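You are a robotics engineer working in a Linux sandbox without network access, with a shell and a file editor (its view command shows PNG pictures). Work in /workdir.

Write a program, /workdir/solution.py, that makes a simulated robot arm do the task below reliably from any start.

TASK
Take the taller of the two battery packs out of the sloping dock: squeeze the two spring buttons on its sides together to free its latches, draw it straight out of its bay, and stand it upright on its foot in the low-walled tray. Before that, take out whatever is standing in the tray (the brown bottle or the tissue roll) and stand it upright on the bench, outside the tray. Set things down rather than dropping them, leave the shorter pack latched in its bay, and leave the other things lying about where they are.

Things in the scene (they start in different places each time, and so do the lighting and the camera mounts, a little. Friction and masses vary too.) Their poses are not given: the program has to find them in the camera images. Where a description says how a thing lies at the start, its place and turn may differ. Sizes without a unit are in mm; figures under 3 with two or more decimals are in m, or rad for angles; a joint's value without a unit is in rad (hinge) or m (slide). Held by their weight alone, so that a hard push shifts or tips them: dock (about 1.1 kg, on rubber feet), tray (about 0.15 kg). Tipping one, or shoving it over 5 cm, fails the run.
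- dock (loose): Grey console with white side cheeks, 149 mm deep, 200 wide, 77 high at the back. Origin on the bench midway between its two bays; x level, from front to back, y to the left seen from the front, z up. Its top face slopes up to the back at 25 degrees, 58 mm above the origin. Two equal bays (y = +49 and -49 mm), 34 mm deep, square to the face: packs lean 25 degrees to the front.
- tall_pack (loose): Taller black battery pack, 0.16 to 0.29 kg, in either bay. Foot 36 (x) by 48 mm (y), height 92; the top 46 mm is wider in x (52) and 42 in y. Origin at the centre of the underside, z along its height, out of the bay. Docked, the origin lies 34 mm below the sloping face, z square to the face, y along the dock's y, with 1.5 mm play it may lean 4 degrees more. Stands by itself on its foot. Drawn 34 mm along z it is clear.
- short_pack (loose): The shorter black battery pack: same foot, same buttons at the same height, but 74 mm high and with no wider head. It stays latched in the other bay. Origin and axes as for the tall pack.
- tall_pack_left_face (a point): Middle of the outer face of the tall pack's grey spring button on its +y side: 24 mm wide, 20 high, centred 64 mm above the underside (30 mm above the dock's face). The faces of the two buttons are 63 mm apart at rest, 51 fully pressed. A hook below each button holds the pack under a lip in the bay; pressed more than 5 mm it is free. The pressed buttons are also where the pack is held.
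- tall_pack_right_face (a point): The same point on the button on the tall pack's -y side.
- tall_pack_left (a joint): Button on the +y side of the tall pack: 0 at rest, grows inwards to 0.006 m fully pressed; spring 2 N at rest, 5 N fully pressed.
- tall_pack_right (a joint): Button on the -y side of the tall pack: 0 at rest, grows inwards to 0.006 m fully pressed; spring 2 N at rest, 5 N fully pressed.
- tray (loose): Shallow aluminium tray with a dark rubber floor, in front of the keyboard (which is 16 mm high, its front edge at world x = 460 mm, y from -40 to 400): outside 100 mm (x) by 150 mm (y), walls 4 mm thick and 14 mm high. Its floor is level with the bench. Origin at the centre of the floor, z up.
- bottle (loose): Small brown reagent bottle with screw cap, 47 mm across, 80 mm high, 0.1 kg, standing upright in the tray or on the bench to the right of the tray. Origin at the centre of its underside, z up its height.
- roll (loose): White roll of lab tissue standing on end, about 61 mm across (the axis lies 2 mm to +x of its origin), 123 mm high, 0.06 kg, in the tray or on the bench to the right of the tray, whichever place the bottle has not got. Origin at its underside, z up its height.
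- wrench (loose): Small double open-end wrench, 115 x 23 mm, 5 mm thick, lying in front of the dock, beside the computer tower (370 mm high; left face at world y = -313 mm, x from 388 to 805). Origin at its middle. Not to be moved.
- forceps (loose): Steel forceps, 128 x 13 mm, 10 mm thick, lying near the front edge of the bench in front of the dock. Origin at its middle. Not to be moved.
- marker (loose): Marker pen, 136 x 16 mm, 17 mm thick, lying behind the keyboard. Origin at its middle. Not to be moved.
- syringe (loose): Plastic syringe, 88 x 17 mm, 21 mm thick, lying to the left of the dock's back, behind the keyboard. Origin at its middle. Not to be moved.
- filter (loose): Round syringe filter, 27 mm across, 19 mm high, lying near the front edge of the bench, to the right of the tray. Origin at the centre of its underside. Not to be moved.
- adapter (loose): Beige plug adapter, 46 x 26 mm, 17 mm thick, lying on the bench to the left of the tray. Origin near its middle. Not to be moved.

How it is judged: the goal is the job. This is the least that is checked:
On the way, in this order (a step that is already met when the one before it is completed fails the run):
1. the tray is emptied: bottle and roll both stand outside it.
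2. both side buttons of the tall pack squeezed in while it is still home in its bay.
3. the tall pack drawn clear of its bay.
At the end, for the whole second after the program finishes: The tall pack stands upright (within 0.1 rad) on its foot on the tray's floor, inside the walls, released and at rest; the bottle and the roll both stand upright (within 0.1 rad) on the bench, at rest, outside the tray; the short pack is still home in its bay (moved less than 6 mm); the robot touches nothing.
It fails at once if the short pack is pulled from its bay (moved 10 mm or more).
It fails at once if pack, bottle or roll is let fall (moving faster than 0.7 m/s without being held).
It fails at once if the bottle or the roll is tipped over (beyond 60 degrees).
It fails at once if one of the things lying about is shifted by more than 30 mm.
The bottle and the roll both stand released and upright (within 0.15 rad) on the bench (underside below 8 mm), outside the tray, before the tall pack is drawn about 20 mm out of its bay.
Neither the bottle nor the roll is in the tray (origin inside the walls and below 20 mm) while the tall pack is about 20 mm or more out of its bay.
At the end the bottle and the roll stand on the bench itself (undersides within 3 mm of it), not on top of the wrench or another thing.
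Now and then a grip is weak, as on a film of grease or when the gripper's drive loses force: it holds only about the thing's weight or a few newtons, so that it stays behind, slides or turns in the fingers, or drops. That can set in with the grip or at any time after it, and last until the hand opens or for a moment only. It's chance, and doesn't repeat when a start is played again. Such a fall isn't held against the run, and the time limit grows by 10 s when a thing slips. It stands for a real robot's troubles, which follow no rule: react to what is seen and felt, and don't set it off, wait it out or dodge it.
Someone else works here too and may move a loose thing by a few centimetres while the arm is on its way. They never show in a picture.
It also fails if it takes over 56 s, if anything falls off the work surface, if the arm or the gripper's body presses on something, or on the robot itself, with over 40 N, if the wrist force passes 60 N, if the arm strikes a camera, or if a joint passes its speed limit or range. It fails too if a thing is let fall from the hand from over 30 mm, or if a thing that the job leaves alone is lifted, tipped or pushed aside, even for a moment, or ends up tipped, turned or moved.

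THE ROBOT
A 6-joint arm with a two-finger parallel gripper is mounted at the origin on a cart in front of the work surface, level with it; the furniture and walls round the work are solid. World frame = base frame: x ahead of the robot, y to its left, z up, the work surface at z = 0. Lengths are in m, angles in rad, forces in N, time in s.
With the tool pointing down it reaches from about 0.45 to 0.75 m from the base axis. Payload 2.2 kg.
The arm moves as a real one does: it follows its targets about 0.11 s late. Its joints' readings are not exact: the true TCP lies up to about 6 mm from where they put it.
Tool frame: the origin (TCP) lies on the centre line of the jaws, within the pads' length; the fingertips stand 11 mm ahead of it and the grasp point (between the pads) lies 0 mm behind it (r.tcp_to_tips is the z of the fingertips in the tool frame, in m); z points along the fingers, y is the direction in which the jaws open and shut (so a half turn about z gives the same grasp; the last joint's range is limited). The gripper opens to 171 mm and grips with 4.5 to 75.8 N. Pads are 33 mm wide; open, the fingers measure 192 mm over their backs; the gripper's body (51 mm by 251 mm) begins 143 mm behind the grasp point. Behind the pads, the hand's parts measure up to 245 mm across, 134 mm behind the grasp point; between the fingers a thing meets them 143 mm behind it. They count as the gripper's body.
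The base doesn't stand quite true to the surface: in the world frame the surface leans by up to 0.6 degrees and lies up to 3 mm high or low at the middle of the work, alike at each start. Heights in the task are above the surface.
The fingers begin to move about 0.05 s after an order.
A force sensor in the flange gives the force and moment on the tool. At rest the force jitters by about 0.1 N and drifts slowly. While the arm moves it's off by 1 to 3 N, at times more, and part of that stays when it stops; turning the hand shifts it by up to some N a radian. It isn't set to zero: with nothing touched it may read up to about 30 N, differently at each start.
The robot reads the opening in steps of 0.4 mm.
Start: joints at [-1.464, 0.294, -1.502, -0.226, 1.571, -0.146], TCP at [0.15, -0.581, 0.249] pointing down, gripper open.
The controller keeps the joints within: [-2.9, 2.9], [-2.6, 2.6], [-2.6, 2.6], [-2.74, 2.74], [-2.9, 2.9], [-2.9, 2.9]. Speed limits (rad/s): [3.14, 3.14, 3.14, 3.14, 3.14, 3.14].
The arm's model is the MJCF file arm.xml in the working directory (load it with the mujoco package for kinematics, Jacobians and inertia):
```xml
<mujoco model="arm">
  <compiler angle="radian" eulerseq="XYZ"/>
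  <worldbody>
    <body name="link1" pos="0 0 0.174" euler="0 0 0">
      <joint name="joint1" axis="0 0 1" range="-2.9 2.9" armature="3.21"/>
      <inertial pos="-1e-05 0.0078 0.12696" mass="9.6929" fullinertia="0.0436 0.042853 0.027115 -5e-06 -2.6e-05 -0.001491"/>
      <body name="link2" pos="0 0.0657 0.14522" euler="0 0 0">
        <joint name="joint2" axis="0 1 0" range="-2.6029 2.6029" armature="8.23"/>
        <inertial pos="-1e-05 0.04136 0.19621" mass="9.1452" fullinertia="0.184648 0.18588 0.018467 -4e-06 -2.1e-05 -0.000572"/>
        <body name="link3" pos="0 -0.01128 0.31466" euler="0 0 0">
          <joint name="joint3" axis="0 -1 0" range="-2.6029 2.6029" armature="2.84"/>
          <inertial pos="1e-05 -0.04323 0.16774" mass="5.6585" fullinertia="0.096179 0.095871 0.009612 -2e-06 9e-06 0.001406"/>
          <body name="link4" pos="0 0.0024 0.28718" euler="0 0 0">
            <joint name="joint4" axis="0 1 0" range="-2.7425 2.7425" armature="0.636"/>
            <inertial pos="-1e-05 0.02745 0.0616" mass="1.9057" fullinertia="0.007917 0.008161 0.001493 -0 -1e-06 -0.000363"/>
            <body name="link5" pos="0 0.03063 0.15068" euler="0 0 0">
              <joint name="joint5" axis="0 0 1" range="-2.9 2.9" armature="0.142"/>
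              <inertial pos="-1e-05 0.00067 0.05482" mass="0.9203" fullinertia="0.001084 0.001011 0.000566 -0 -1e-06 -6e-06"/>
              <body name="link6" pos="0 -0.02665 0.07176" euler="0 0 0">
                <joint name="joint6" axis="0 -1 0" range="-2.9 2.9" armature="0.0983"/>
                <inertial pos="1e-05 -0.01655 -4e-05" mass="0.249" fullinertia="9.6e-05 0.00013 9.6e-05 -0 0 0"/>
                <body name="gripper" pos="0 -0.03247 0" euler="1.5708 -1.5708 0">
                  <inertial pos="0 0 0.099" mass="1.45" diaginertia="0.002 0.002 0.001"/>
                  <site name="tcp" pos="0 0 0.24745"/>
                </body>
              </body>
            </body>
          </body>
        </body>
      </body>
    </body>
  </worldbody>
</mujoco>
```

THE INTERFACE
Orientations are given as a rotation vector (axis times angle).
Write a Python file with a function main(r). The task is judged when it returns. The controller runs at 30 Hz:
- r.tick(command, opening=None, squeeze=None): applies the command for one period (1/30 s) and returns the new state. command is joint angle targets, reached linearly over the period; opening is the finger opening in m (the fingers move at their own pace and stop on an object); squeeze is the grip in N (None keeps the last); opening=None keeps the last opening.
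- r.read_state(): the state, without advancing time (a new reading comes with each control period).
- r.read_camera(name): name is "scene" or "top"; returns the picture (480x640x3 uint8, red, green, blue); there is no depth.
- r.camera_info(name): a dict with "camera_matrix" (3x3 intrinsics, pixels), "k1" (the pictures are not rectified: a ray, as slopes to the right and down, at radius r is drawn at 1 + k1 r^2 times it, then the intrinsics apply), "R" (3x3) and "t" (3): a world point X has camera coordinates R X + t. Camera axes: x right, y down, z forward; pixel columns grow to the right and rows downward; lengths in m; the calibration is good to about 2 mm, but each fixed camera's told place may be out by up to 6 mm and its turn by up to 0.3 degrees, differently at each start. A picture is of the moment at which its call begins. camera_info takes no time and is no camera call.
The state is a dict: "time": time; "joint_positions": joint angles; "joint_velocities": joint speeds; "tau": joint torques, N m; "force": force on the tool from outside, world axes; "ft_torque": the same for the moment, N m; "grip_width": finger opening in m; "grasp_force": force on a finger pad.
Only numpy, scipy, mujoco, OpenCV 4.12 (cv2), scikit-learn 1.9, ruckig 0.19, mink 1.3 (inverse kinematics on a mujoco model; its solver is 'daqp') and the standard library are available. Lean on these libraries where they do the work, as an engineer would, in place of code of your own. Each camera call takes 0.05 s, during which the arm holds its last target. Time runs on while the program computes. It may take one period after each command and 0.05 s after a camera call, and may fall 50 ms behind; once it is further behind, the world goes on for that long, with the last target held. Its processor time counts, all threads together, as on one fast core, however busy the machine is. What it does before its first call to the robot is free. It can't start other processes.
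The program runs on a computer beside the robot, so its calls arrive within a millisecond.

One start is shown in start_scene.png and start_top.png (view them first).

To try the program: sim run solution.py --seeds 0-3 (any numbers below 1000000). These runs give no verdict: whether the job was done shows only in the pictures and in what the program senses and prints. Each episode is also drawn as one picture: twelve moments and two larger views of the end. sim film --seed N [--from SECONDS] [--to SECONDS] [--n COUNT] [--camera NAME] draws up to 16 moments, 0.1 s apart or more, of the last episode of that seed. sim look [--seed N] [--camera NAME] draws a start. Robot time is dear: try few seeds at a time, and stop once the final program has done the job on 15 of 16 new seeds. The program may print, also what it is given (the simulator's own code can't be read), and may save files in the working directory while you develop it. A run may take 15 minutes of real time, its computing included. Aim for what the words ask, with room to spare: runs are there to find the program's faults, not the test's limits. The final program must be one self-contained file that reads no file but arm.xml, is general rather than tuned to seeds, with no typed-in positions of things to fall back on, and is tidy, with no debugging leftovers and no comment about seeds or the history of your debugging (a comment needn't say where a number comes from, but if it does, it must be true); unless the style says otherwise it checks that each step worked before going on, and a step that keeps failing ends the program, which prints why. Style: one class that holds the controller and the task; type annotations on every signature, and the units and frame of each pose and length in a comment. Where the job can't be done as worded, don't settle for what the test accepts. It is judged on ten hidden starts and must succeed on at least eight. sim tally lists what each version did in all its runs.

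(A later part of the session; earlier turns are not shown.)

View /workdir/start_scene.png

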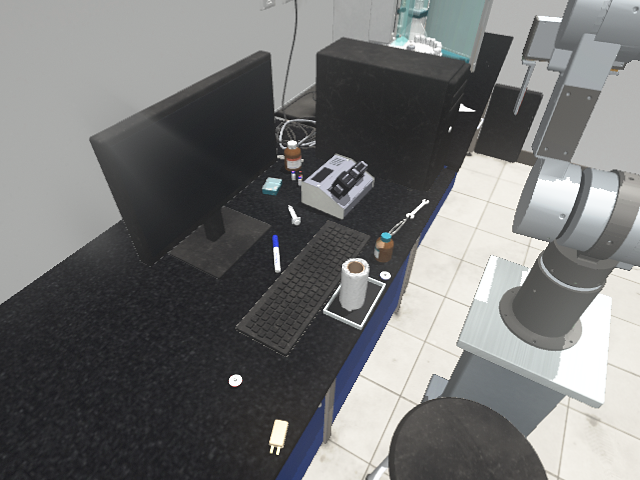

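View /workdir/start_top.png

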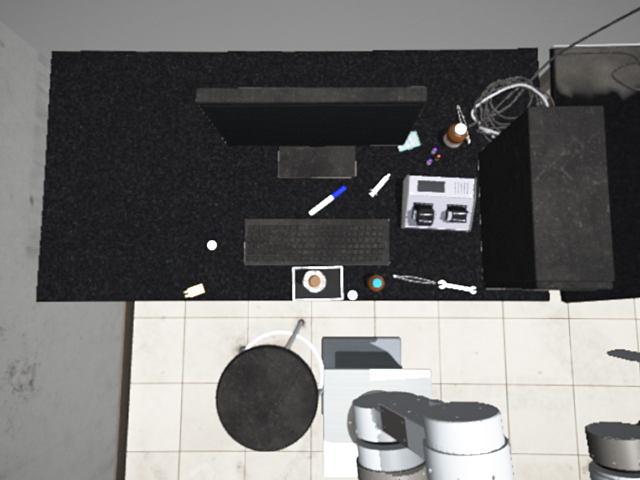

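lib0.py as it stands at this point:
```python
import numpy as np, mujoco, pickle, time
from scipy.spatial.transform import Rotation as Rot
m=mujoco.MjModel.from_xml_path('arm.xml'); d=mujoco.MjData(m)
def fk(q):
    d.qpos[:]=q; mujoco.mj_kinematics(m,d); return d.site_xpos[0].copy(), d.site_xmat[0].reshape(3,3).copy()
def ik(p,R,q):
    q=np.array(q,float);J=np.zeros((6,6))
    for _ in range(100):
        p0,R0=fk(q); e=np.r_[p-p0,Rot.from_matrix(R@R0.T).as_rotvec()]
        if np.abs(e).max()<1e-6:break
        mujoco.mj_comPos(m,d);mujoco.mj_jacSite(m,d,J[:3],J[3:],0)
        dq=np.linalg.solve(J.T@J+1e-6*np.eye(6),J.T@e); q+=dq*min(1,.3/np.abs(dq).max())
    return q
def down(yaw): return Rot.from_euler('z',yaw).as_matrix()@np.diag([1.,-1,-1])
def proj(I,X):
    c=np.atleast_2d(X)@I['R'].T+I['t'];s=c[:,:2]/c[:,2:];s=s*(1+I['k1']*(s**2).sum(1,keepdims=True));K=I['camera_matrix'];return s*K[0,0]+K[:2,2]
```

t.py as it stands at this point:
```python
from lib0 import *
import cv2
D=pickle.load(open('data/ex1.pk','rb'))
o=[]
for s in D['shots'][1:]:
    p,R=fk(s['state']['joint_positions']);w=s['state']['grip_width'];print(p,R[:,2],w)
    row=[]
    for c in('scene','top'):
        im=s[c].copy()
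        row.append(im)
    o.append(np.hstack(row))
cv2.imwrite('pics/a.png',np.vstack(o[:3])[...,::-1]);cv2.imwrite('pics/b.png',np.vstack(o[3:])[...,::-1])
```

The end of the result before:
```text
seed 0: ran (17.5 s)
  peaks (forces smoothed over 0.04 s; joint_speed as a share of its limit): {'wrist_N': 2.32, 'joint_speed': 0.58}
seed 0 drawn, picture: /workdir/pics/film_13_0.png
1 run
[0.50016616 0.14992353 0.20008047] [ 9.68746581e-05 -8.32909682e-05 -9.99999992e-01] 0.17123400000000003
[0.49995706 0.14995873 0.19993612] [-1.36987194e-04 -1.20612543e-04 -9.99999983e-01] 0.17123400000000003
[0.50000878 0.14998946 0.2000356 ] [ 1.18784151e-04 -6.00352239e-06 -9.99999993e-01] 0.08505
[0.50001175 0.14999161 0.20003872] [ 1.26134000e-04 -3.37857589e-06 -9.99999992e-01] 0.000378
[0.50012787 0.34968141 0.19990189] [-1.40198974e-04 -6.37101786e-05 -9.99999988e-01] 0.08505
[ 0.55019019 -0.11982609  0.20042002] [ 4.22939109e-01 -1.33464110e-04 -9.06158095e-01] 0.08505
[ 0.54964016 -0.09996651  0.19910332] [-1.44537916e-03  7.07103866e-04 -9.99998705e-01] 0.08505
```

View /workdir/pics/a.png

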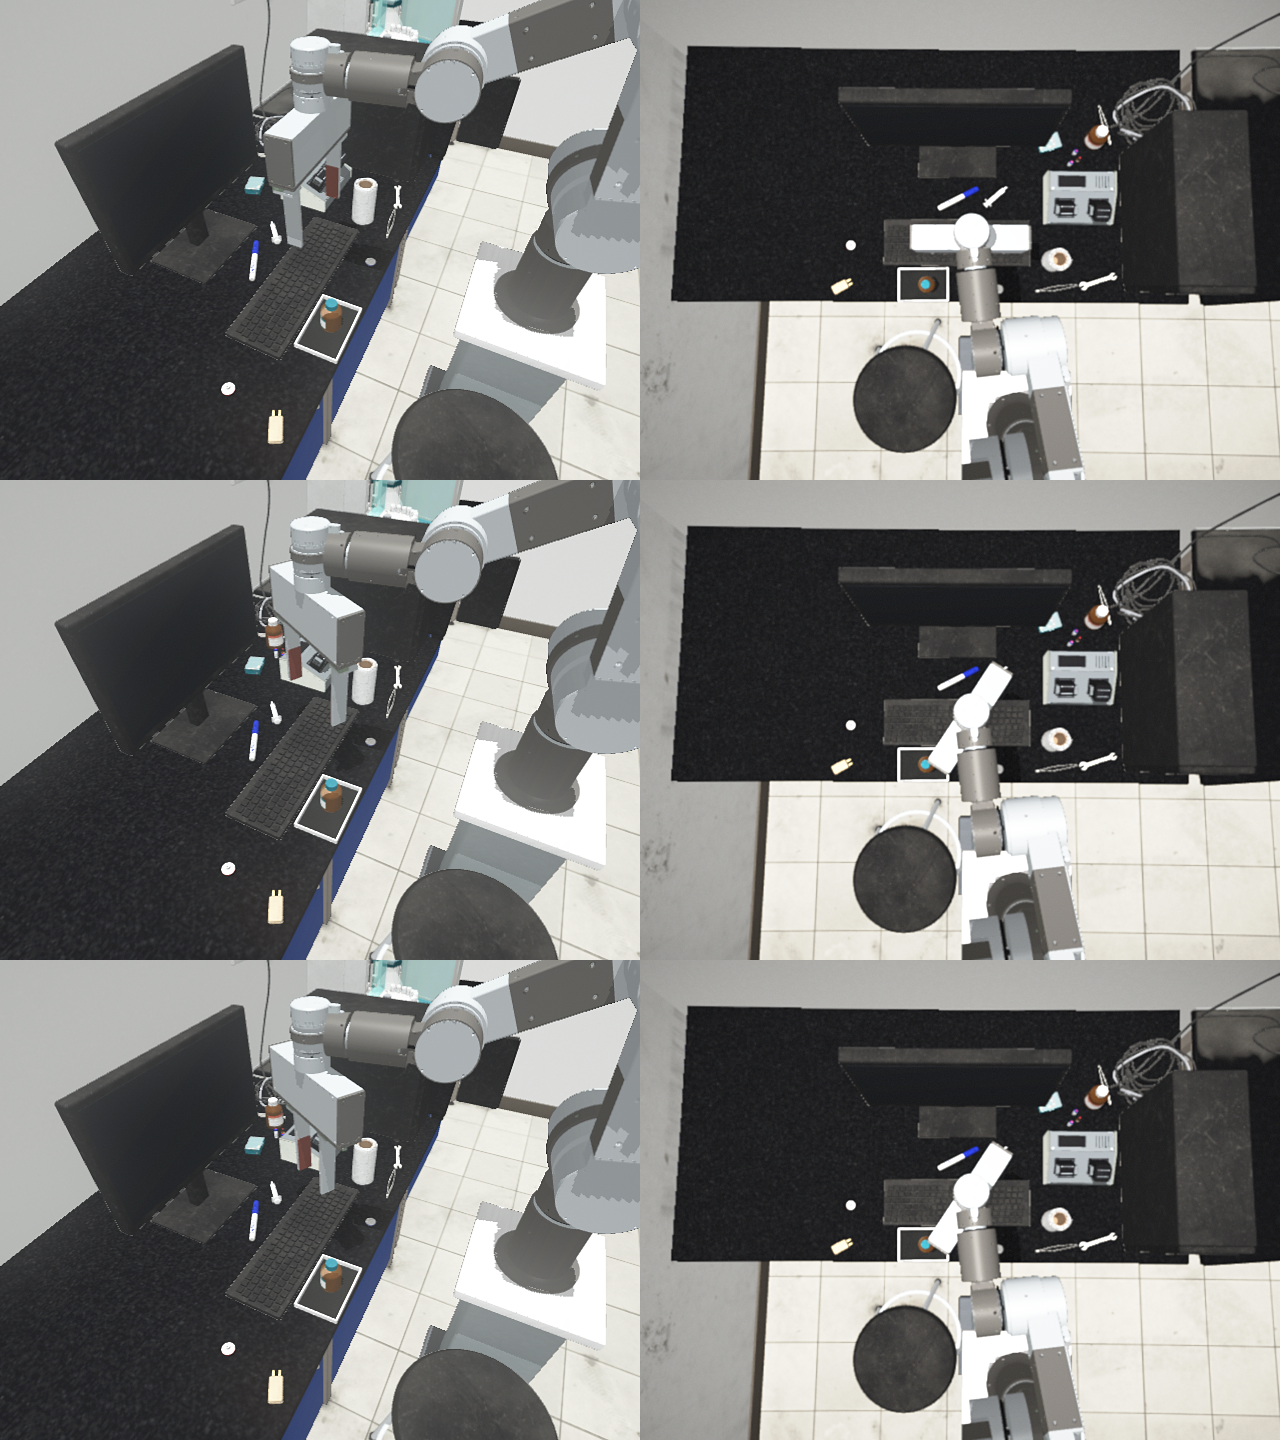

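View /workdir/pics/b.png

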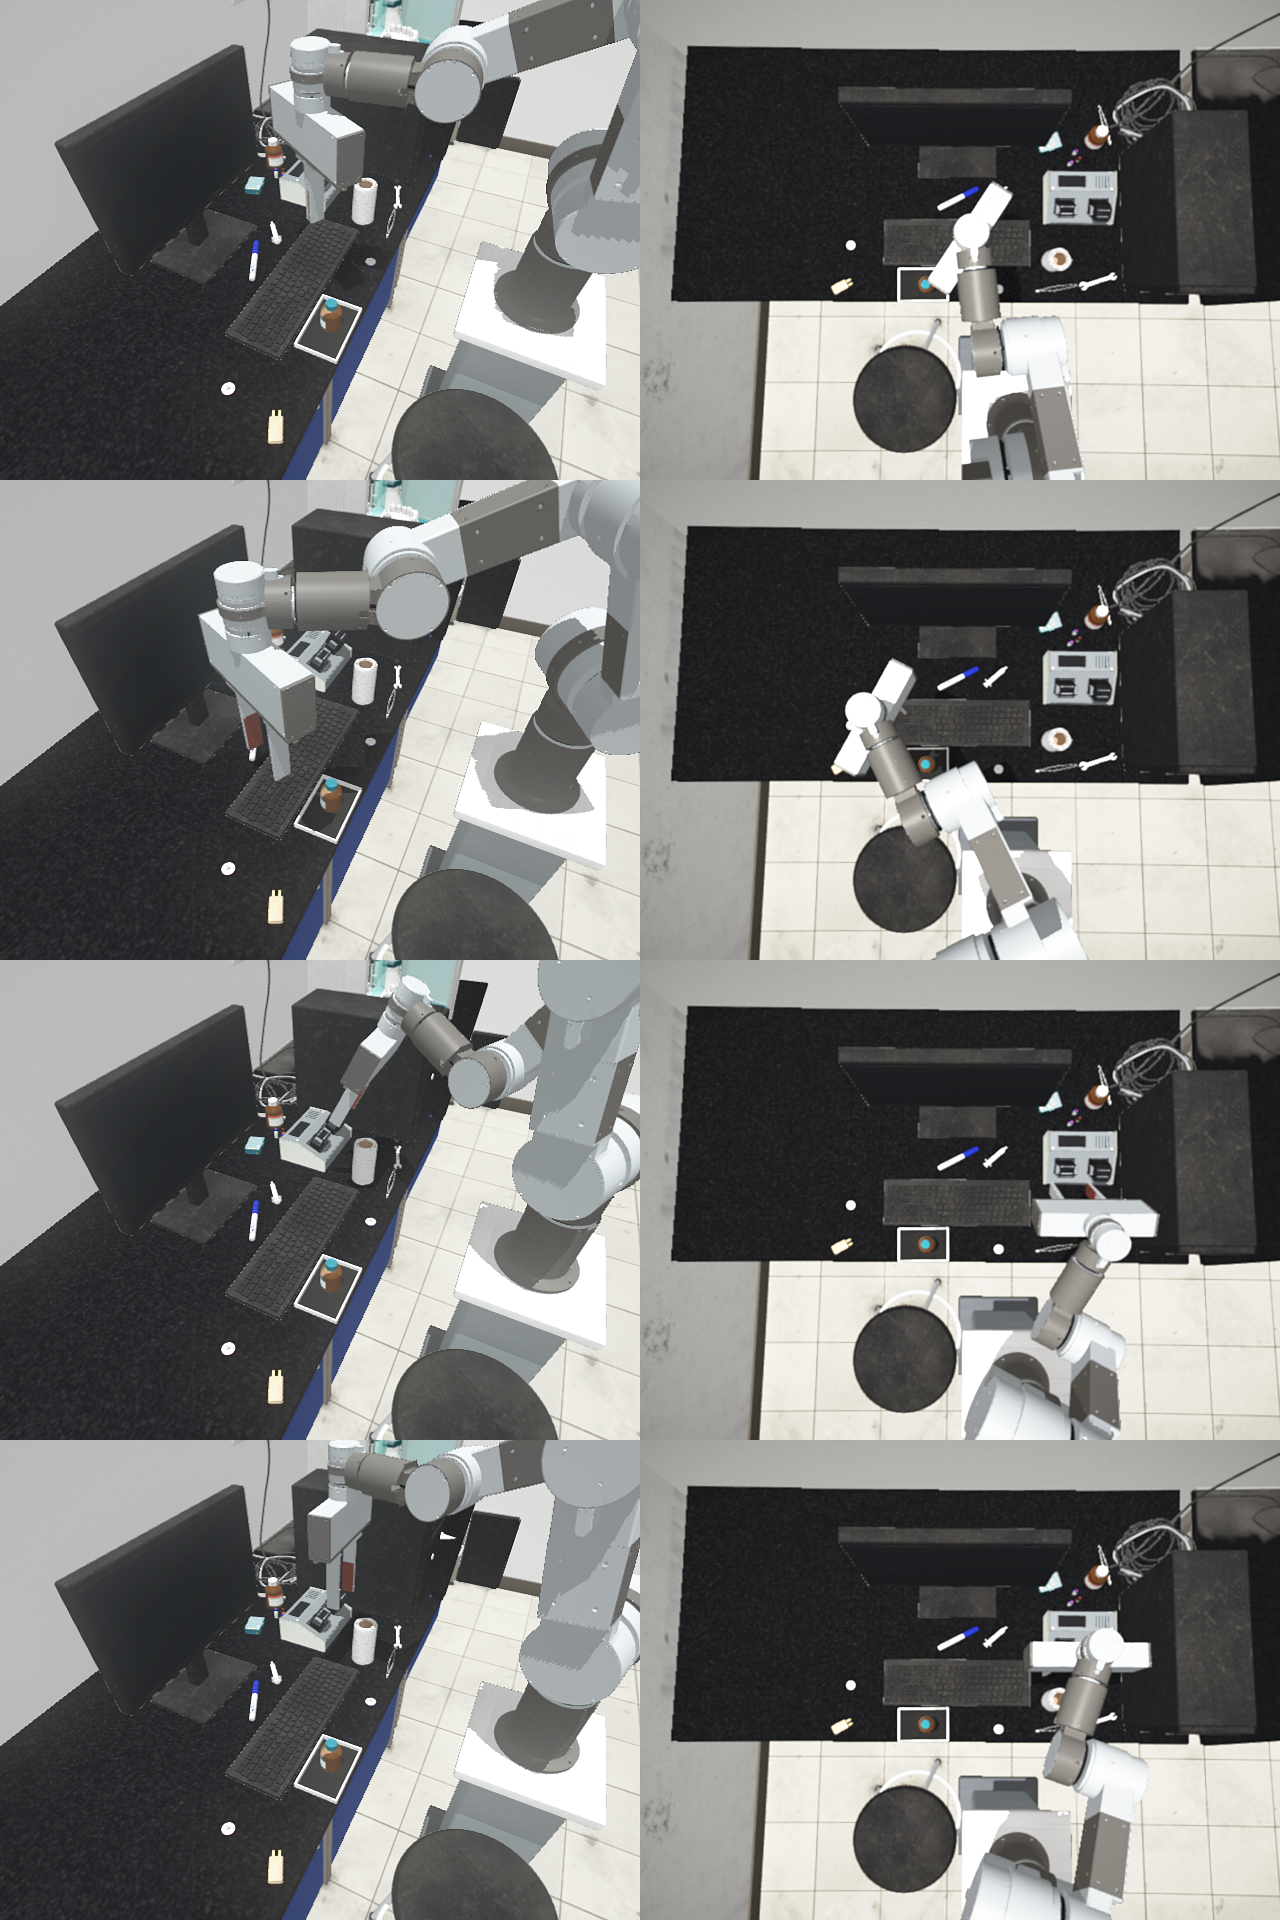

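```bash
cd /workdir; cat > t.py <<'E'
from lib0 import *
import cv2,glob
D=pickle.load(open('data/ex1.pk','rb'))
g=lambda im:(255*(im/255.)**.7).astype('u1')[...,::-1]
def crop(im,I,X,h=45,k=7):
    u=proj(I,X)[0].astype(int); return g(cv2.resize(im[u[1]-h:u[1]+h,u[0]-h:u[0]+h],None,fx=k,fy=k,interpolation=cv2.INTER_CUBIC))
fs=sorted(glob.glob('data/*.pkl'))
rows=[]
for c in ('top','scene'):
    rows.append(np.hstack([crop(d[c][0],d[c+'_info'],np.array([.65,-.17,.05]),50,6) for d in [pickle.load(open(fs[i],'rb')) for i in (0,2,8)]]))
rows.append(np.hstack([crop(D['shots'][i]['scene'],D['scene_info'],fk(D['shots'][i]['state']['joint_positions'])[0]+[0,0,.13],100,3) for i in (1,2,5)]))
cv2.imwrite('pics/a.png',np.vstack(rows))
np.set_printoptions(precision=2,suppress=True,linewidth=200)
for s in D['log'][::8]:
    print('%.2f'%s['time'],s['force'],s['ft_torque'],'%.4f %.1f'%(s['grip_width'],s['grasp_force']),(fk(s['cmd'])[0]-fk(s['joint_positions'])[0])*1000)
E
python t.py
```

View /workdir/pics/a.png

```text
0.03 [  4.94   8.4  -14.09] [ 0.27 -0.02  0.07] 0.1712 0.0 [ 0.03  0.01 -0.01]
0.30 [  3.95   7.85 -13.29] [ 0.25 -0.01  0.07] 0.1712 0.0 [ 0.16 -2.37  2.3 ]
0.67 [  4.21   8.23 -14.4 ] [ 0.26 -0.01  0.08] 0.1712 0.0 [ 0.01 -0.43  0.64]
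0.93 [  4.59   8.07 -17.02] [ 0.25 -0.03  0.08] 0.1712 0.0 [-1.76  0.96 17.42]
1.20 [  5.57   8.65 -15.89] [ 0.21 -0.02  0.08] 0.1712 0.0 [-4.02 10.52 32.84]
1.47 [  4.33   8.3  -13.87] [0.32 0.   0.09] 0.1712 0.0 [-4.13 18.54 25.07]
1.73 [  4.82   9.79 -13.74] [0.43 0.01 0.08] 0.1712 0.0 [-1.78  8.97  4.54]
2.00 [  4.32   8.82 -15.61] [0.36 0.01 0.09] 0.1712 0.0 [ 1.02  0.11 -0.86]
2.27 [  1.35   8.08 -13.67] [0.24 0.21 0.07] 0.1712 0.0 [24.1   7.72  0.27]
2.53 [ -1.68   6.54 -13.85] [0.11 0.2  0.08] 0.1712 0.0 [49.84 30.29  0.84]
2.80 [  1.77   5.8  -15.99] [0.03 0.02 0.07] 0.1712 0.0 [45.48 60.91  1.12]
3.07 [ -1.02   7.27 -13.99] [ 0.17 -0.03  0.06] 0.1712 0.0 [15.77 66.31  1.  ]
3.33 [ -3.49   6.31 -14.95] [0.27 0.12 0.08] 0.1712 0.0 [-2.52 38.74  0.52]
3.60 [ -6.     5.02 -15.43] [0.17 0.25 0.07] 0.1712 0.0 [-1.16  6.77  0.24]
3.87 [ -5.77   3.28 -14.79] [0.01 0.26 0.06] 0.1712 0.0 [ 2.28  1.23 -3.88]
4.13 [ -5.38   1.45 -12.65] [-0.01  0.24  0.05] 0.1712 0.0 [  9.64   5.9  -26.78]
4.40 [ -5.22   3.82 -13.84] [0.01 0.11 0.06] 0.1712 0.0 [  2.33   8.43 -39.36]
4.67 [ -5.     3.23 -16.43] [0.08 0.16 0.06] 0.1712 0.0 [ -5.72   5.29 -24.2 ]
4.93 [ -5.36   4.62 -15.73] [0.07 0.24 0.05] 0.1712 0.0 [ 0.1   1.52 -1.65]
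5.20 [ -5.98   3.11 -14.85] [0.02 0.23 0.06] 0.1712 0.0 [-0.27  0.36  0.27]
5.47 [ -5.54   3.42 -14.28] [0.01 0.21 0.06] 0.1712 0.0 [-0.23  0.09 -0.12]
5.83 [ -5.38   3.47 -14.81] [0.02 0.22 0.03] 0.1712 0.0 [-0.03  0.03 -0.02]
6.10 [ -5.89   1.7  -14.29] [-0.07  0.18  0.04] 0.1712 0.0 [-0.03  0.03 -0.03]
6.37 [ -5.54  -3.59 -14.44] [-0.19  0.1   0.08] 0.1712 0.0 [-0.03  0.02 -0.03]
6.63 [ -5.04  -4.52 -14.26] [-0.24  0.06  0.08] 0.1712 0.0 [-0.03  0.03 -0.02]
6.90 [ -5.21  -4.66 -14.24] [-0.22  0.06  0.06] 0.1712 0.0 [-0.03  0.03 -0.02]
7.27 [ -5.33  -4.32 -14.64] [-0.22  0.07  0.06] 0.1709 0.0 [0.04 0.04 0.06]
7.53 [ -4.88  -4.38 -14.58] [-0.21  0.07  0.06] 0.1410 0.0 [0.03 0.04 0.05]
7.80 [ -4.59  -4.22 -14.6 ] [-0.23  0.07  0.06] 0.1070 0.0 [0.04 0.04 0.05]
8.07 [ -4.69  -4.27 -14.51] [-0.22  0.04  0.06] 0.0854 0.0 [-0.02  0.01 -0.04]
8.33 [ -4.55  -4.68 -14.64] [-0.22  0.05  0.07] 0.0851 0.0 [-0.01  0.01 -0.04]
8.60 [ -4.72  -4.35 -14.34] [-0.23  0.05  0.07] 0.0851 0.0 [-0.01  0.01 -0.04]
8.97 [ -4.85  -4.45 -14.38] [-0.23  0.05  0.07] 0.0752 0.0 [-0.01  0.01 -0.04]
9.23 [ -4.8   -4.43 -14.46] [-0.21  0.06  0.06] 0.0420 0.0 [-0.01  0.01 -0.04]
9.50 [ -4.91  -4.49 -14.58] [-0.23  0.05  0.07] 0.0079 0.0 [-0.01  0.01 -0.04]
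9.77 [ -4.98  -4.44 -14.28] [-0.23  0.05  0.07] 0.0004 0.0 [-0.01  0.01 -0.04]
10.03 [ -4.56  -4.51 -14.55] [-0.22  0.06  0.06] 0.0004 0.0 [-0.01  0.01 -0.04]
10.30 [ -4.67  -4.67 -14.26] [-0.22  0.05  0.07] 0.0004 0.0 [-0.01  0.01 -0.04]
10.67 [ -4.21  -7.34 -13.47] [-0.44  0.07  0.06] 0.0227 0.0 [ 2.73 15.44  0.07]
10.93 [ -3.92  -7.05 -15.29] [-0.34  0.01  0.07] 0.0563 0.0 [ 0.22 36.57 -0.18]
11.20 [ -5.14  -3.16 -15.17] [-0.08  0.03  0.07] 0.0839 0.0 [-3.02 21.26  0.47]
11.47 [ -4.58  -5.18 -15.22] [-0.2   0.05  0.07] 0.0851 0.0 [ 0.65 -0.07  1.23]
11.73 [ -3.67  -5.63 -14.4 ] [-0.25  0.01  0.06] 0.0851 0.0 [-0.01  0.4   0.35]
12.10 [ -3.87  -5.79 -14.83] [-0.24  0.01  0.06] 0.0851 0.0 [ 0.18 -0.2  -0.03]
12.37 [ -4.98  -3.82 -14.29] [-0.13  0.11  0.09] 0.0851 0.0 [  7.23 -11.55  -1.83]
12.63 [ -5.99  -2.58 -13.88] [-0.18  0.18  0.07] 0.0851 0.0 [ 14.04 -28.64  -2.55]
12.90 [ -5.31  -1.88 -16.3 ] [-0.31  0.3   0.07] 0.0851 0.0 [  9.97 -42.66  -2.06]
13.17 [ -6.07  -0.7  -15.63] [-0.38  0.62  0.06] 0.0851 0.0 [ -1.8  -42.8   -0.34]
13.43 [ -5.69   1.35 -16.38] [-0.32  0.92  0.04] 0.0851 0.0 [ -8.74 -29.03   0.51]
13.70 [ -4.74   2.08 -17.86] [-0.17  1.12  0.03] 0.0851 0.0 [ -6.13 -11.17  -0.58]
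13.97 [ -5.5    3.45 -17.2 ] [-0.05  1.19  0.09] 0.0851 0.0 [-0.99 -0.46 -0.99]
14.23 [ -4.5    4.03 -17.36] [0.   1.14 0.1 ] 0.0851 0.0 [-0.44 -0.1  -0.84]
14.50 [ -4.38   4.15 -17.47] [-0.02  1.14  0.11] 0.0851 0.0 [-0.19 -0.17 -0.42]
14.87 [ -5.46   3.41 -17.84] [-0.03  1.15  0.09] 0.0851 0.0 [ 4.49  0.05 -1.81]
15.13 [ -5.97   3.38 -16.78] [-0.09  0.79  0.07] 0.0851 0.0 [2.4  3.7  1.96]
15.40 [ -4.5    3.56 -14.89] [-0.01  0.31  0.07] 0.0851 0.0 [-3.93  3.46  5.44]
15.67 [ -3.96   3.76 -14.88] [0.03 0.15 0.05] 0.0851 0.0 [ 0.08 -0.32  1.44]
15.93 [ -4.63   4.43 -14.43] [0.03 0.19 0.05] 0.0851 0.0 [0.58 0.01 1.28]
```

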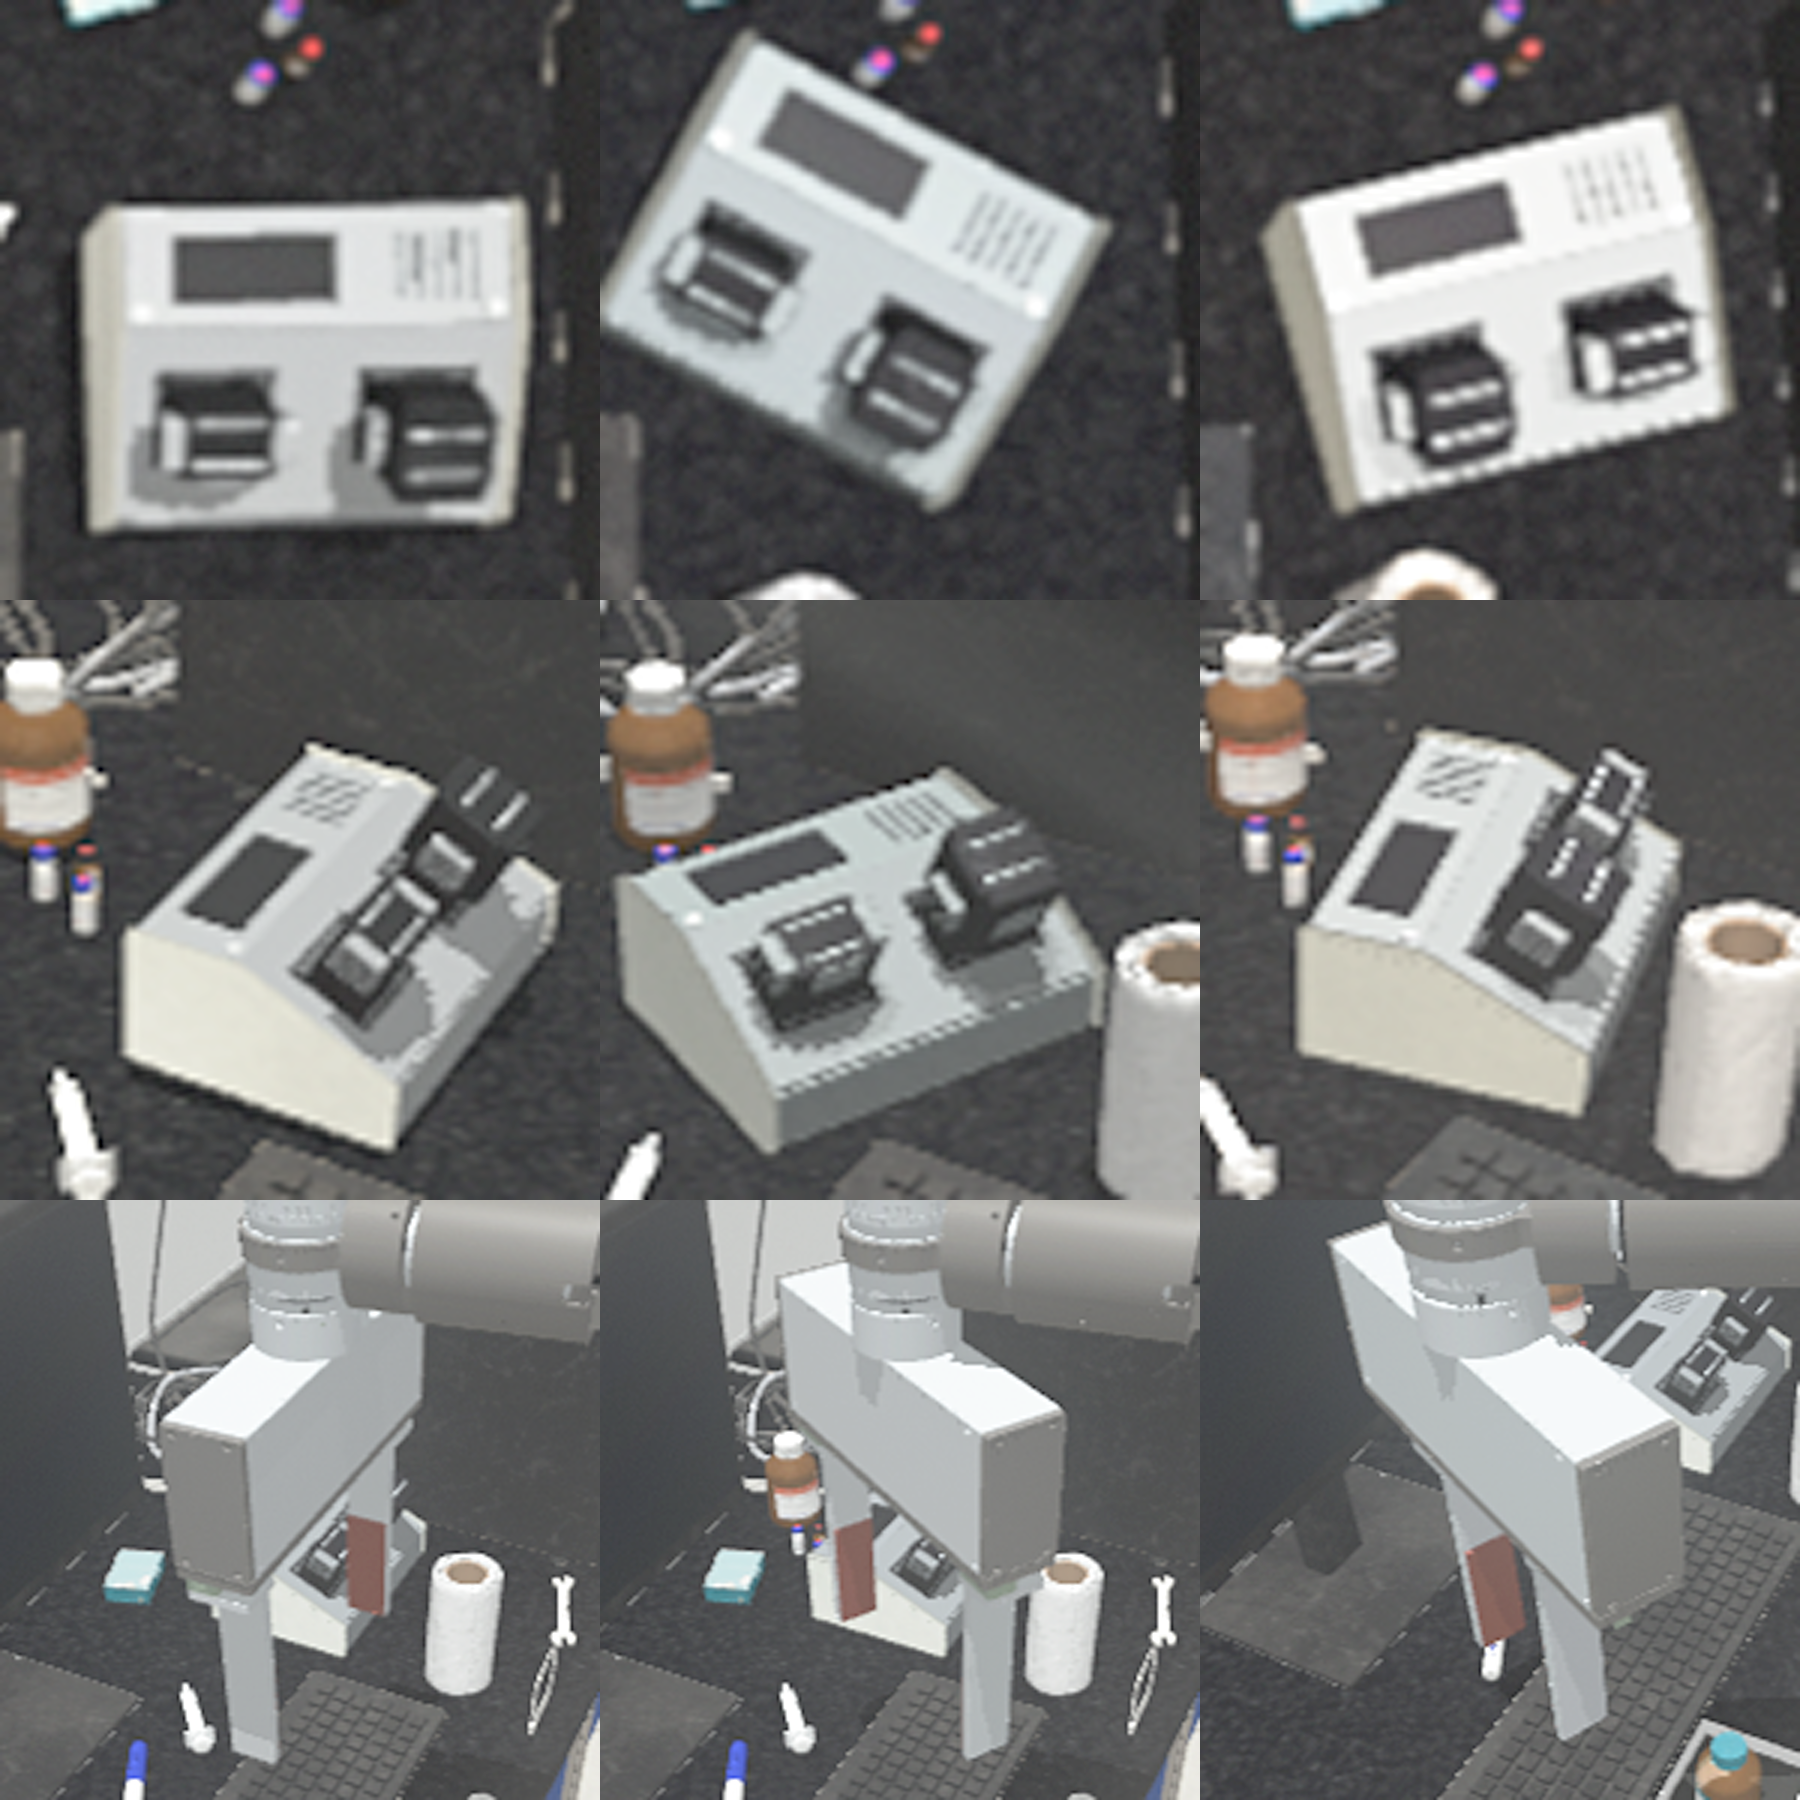

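```bash
cd /workdir; cat > per0.py <<'E'
import numpy as np, cv2, pickle, glob, itertools
from scipy.spatial.transform import Rotation as Rot
from scipy.optimize import least_squares
np.set_printoptions(precision=2,suppress=True,linewidth=200)
def proj(I,X,dl=None):
    R=I['R'];C=-R.T@I['t']
    if dl is not None: R=R@cv2.Rodrigues(np.array(dl[3:]))[0]; C=C+dl[:3]
    c=(np.atleast_2d(X)-C)@R.T;s=c[:,:2]/c[:,2:];s=s*(1+I['k1']*(s**2).sum(1,keepdims=True));K=I['camera_matrix'];return s*K[0,0]+K[:2,2]
def rect(I,im,z,xs,ys,dl=None):
    X=np.stack([*np.meshgrid(xs,ys,indexing='ij'),np.full((len(xs),len(ys)),z)],-1)
    m=proj(I,X.reshape(-1,3),dl).reshape(len(xs),len(ys),2).astype('f4')
    return cv2.remap(im,m[...,0],m[...,1],cv2.INTER_LINEAR)
def place(V,p):
    c,s=np.cos(p[2]),np.sin(p[2]);return V@np.array([[c,s,0],[-s,c,0],[0,0,1]])+[p[0],p[1],0]
def dockV(g):
    xf,xb,hw,zf,xk,zt,zb=g
    return np.array([(x,y,z) for y in(-hw,hw) for x,z in((xf,zb),(xf,zf),(xk,zt),(xb,zt),(xb,zb))])
def box(a,b): return np.array(list(itertools.product(*zip(a,b))))
def kbV(g): return box((g[0],g[1],0),(g[2],g[3],g[4]))
def edges(gray,uv,reach,mingrad=8):
    h=cv2.convexHull(uv.astype('f4'),returnPoints=False).ravel();W=[];N=[];c=uv.mean(0)
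    for a,b in zip(h,np.roll(h,-1)):
        e=uv[b]-uv[a];L=np.linalg.norm(e);k=int((L-4)/1.5)
        if k<1: continue
        n=np.array([e[1],-e[0]])/L;n*=np.sign(n@(uv[a]-c))
        s=(2+(np.arange(k)+.5)*(L-4)/k)/L;w=np.zeros((k,len(uv)));w[:,a]=1-s;w[:,b]=s
        W.append(w);N.append(np.tile(n,(k,1)))
    W=np.vstack(W);N=np.vstack(N);P=W@uv
    o=np.arange(-reach-2,reach+2.01,.5)
    m=(P[:,None]+o[None,:,None]*N[:,None]).astype('f4')
    pr=cv2.remap(gray,m[...,0],m[...,1],cv2.INTER_LINEAR)
    g=pr[:,:-2]-pr[:,2:];o=o[1:-1]
    i=g[:,3:-3].argmax(1)+3;r=np.arange(len(i))
    idx=i[:,None]+np.arange(-3,4);w=np.maximum(g[r[:,None],idx]-.2*g[r,i][:,None],0)+1e-6
    off=(w*o[idx]).sum(1)/w.sum(1);ok=g[r,i]>mingrad
    return W[ok],N[ok],(P+off[:,None]*N)[ok]
def coarse(I,im):
    xs=np.arange(.45,.85,.004);ys=np.arange(-.36,.1,.004)
    g=rect(I,im.min(2),.06,xs,ys).astype('f4');g=np.clip((g-60)/60,0,1);best=(-1,)
    u=np.arange(-36,37)*.004;U,V=np.meshgrid(u,u,indexing='ij')
    for a in np.radians(np.arange(-60,61,4)):
        x=np.cos(a)*U+np.sin(a)*V;y=-np.sin(a)*U+np.cos(a)*V
        ins=(abs(x-.022)<.0745)&(abs(y)<.1);out=(abs(x-.022)<.09)&(abs(y)<.118)&~ins
        bay=(abs(x+.008)<.028)&(abs(abs(y)-.049)<.025)
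        T=(ins&~bay)*1.-bay*1.-out*1.
        s=cv2.filter2D(g,-1,(T/(T>0).sum()).astype('f4'),borderType=0);i=np.unravel_index(s.argmax(),s.shape)
        if s[i]>best[0]:best=(s[i],xs[i[0]],ys[i[1]],a)
    return best
E
cat > b1.py <<'E'
from per0 import *
from scipy.sparse import lil_matrix
Ds=[pickle.load(open(f,'rb')) for f in sorted(glob.glob('data/*.pkl'))]
G=np.array([-.053,.096,.1,.033,.041,.077,.003, .46,-.04,.6,.4,.012, 0,0,0]);G0=G.copy()
P=[]
for d in Ds:
    b=coarse(d['top_info'],d['top'][0]);P.append(np.r_[b[1:],np.zeros(12)])
    for c in('top','scene'): d[c+'g']=np.mean(d[c],axis=(0,3)).astype('f4')
P=np.array(P);n=len(Ds);ng=len(G)
def tilt(X,G): return (X-[.5,.1,0])@cv2.Rodrigues(np.r_[G[12:14],0])[0].T+[.5,.1,G[14]]
def verts(G,p): return [tilt(place(dockV(G[:7]),p),G),tilt(kbV(G[7:12]),G)]
cams=[('top',slice(3,9)),('scene',slice(9,15))]
sg=np.r_[[.003]*3,[.0025]*3]
for it,reach in enumerate((5,4,3,2,1.5,1.5)):
    O=[[[edges(d[c+'g'],proj(d[c+'_info'],V,p[s]),reach) for V in verts(G,p)] for c,s in cams] for d,p in zip(Ds,P)]
    def one(i,G,p):
        r=[]
        for k,(c,s) in enumerate(cams):
            for V,(W,N,M) in zip(verts(G,p),O[i][k]):
                e=((proj(Ds[i][c+'_info'],W@V,p[s])-M)*N).sum(1)/.4
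                r.append(np.sign(e)*np.sqrt(np.log1p(e*e))*.5)
            r.append(p[s]/sg)
        return np.concatenate(r)
    gs=np.r_[[.01]*7,.0003,.0003,.01,.0003,.005,.01,.01,.003] if it>1 else np.full(ng,1e-4)
    def f(x): return np.concatenate([one(i,x[:ng],x[ng+15*i:ng+15*i+15]) for i in range(n)]+[(x[:ng]-G0)/gs])
    L=[len(one(i,G,P[i])) for i in range(n)];S=lil_matrix((sum(L)+ng,ng+15*n),dtype=int);S[:,:ng]=1;o=0
    for i in range(n):S[o:o+L[i],ng+15*i:ng+15*i+15]=1;o+=L[i]
    from scipy.optimize._numdiff import approx_derivative,group_columns
    S=S.tocsc();gr=group_columns(S)
    x=least_squares(f,np.r_[G,P.ravel()],jac=lambda x:approx_derivative(f,x,method='2-point',abs_step=1e-6,sparsity=(S,gr)).toarray(),x_scale=.003,max_nfev=12).x;G=x[:ng];P=x[ng:].reshape(n,15)
    print(G*1000)
for p in P: print(p[:2]*1000,'%.1f'%np.degrees(p[2]),'d_right %.0f'%(313+1000*place(np.array([[-.0127,-.049,0]]),p)[0,1]),p[3:]*1000)
pickle.dump((G,P),open('data/b1.pk','wb'))
rows=[]
for k,(c,s) in enumerate(cams):
  row=[]
  for i in(0,2):
    d=Ds[i];u=proj(d[c+'_info'],np.array([.58,.05,0]))[0].astype(int)-[130 if k==0 else 110,100]
    im=cv2.resize((255*(d[c][0][u[1]:u[1]+220,u[0]:u[0]+250,::-1]/255)**.6).astype('u1'),None,fx=4,fy=4,interpolation=cv2.INTER_CUBIC)
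    for V,(W,N,M) in zip(verts(G,P[i]),O[i][k]):
        for a,b in zip(proj(d[c+'_info'],W@V,P[i][s]),M):
            cv2.circle(im,tuple(((b-u+.5)*4).astype(int)),1,(0,255,0),-1);cv2.circle(im,tuple(((a-u+.5)*4).astype(int)),1,(0,0,255),-1)
    row.append(im)
  rows.append(np.hstack(row))
cv2.imwrite('pics/a.png',np.vstack(rows))
E
time python b1.py
```

View /workdir/pics/a.png

```text
[-52.62  95.63 100.37  33.04  40.98  76.89   2.9  459.98 -40.1  600.01 400.1   12.21  -0.01  -0.     0.02]
[-52.6   95.62 100.32  33.04  40.99  76.88   2.9  459.95 -40.11 600.04 400.1   12.22  -0.01   0.     0.01]
[-49.    97.3  100.87  32.77  35.81  71.67  -2.56 459.96 -40.05 599.93 400.1   12.4   -6.81 -10.1    0.29]
[-49.28  97.2  100.94  34.39  36.18  72.96  -1.28 460.05 -39.94 598.93 399.99  13.94  -4.65 -11.93  -1.05]
[-49.35  97.19 100.99  34.49  36.26  73.15  -1.11 460.06 -39.93 598.8  399.99  14.09  -4.19 -12.03  -1.21]
[-49.32  97.24 100.99  34.42  36.19  73.1   -1.16 460.06 -39.93 598.81 399.99  14.05  -4.2  -11.98  -1.19]
[ 600.15 -178.54] -0.2 d_right 85 [ 1.72 -3.58 -2.43  3.48  1.   -0.42 -1.46  0.8   1.2   2.17 -0.7   1.92]
[ 637.06 -182.76] -0.7 d_right 81 [-1.66  0.14 -3.6  -0.08 -2.08 -1.83  2.66  0.65 -0.27  0.12  1.16 -2.98]
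[ 644.41 -129.43] -29.1 d_right 147 [-1.9   0.16  2.94 -0.11 -1.2   2.28  2.38 -1.06  0.72  1.16  1.74 -0.85]
[ 573.56 -177.51] -7.9 d_right 89 [-0.99  2.01  0.91 -2.56 -0.37  0.71  0.3  -2.64 -2.33 -1.99 -0.7   2.39]
[ 629.34 -178.38] -14.8 d_right 90 [-0.48 -0.81  2.68  1.22 -0.91 -0.62  0.67 -3.23 -1.98  0.43 -0.78 -0.67]
[ 615.33 -187.91] 5.5 d_right 75 [-2.57 -0.68 -1.69  0.68 -2.69 -0.99  1.39 -3.26  2.34  3.14  1.15  1.14]
[ 624.75 -174.16] 6.6 d_right 89 [-1.12  0.69 -0.32 -0.85 -0.8   1.28 -2.11 -1.64 -3.29 -0.38 -1.74  2.31]
[ 632.54 -175.14] 8.3 d_right 88 [-0.2   0.97  2.19  0.04 -0.07 -3.88 -5.4   9.38  4.03 -1.33 -1.13  3.6 ]
[ 625.95 -172.92] 12.6 d_right 89 [-0.88  0.68  1.07 -0.88  0.29 -1.35 -2.25 -1.19 -2.63 -2.21 -2.39  1.46]
[ 611.23 -174.16] 2.7 d_right 89 [-3.94 -1.12  1.43  1.29 -3.53 -1.46  1.59 -1.43 -0.16  1.73  0.81  0.21]
[ 581.34 -172.45] -12.4 d_right 95 [ 1.79 -0.22  5.18  1.47  1.78 -3.68  1.23 -0.4  -1.33 -1.98  0.78  2.36]
[ 625.6  -187.83] -2.7 d_right 77 [ 3.02  1.38 -2.02 -0.52  2.28 -0.29  3.99 -1.01 -1.06 -2.63  1.42  1.38]

real	0m27.401s
user	1m17.455s
sys	0m0.540s
```

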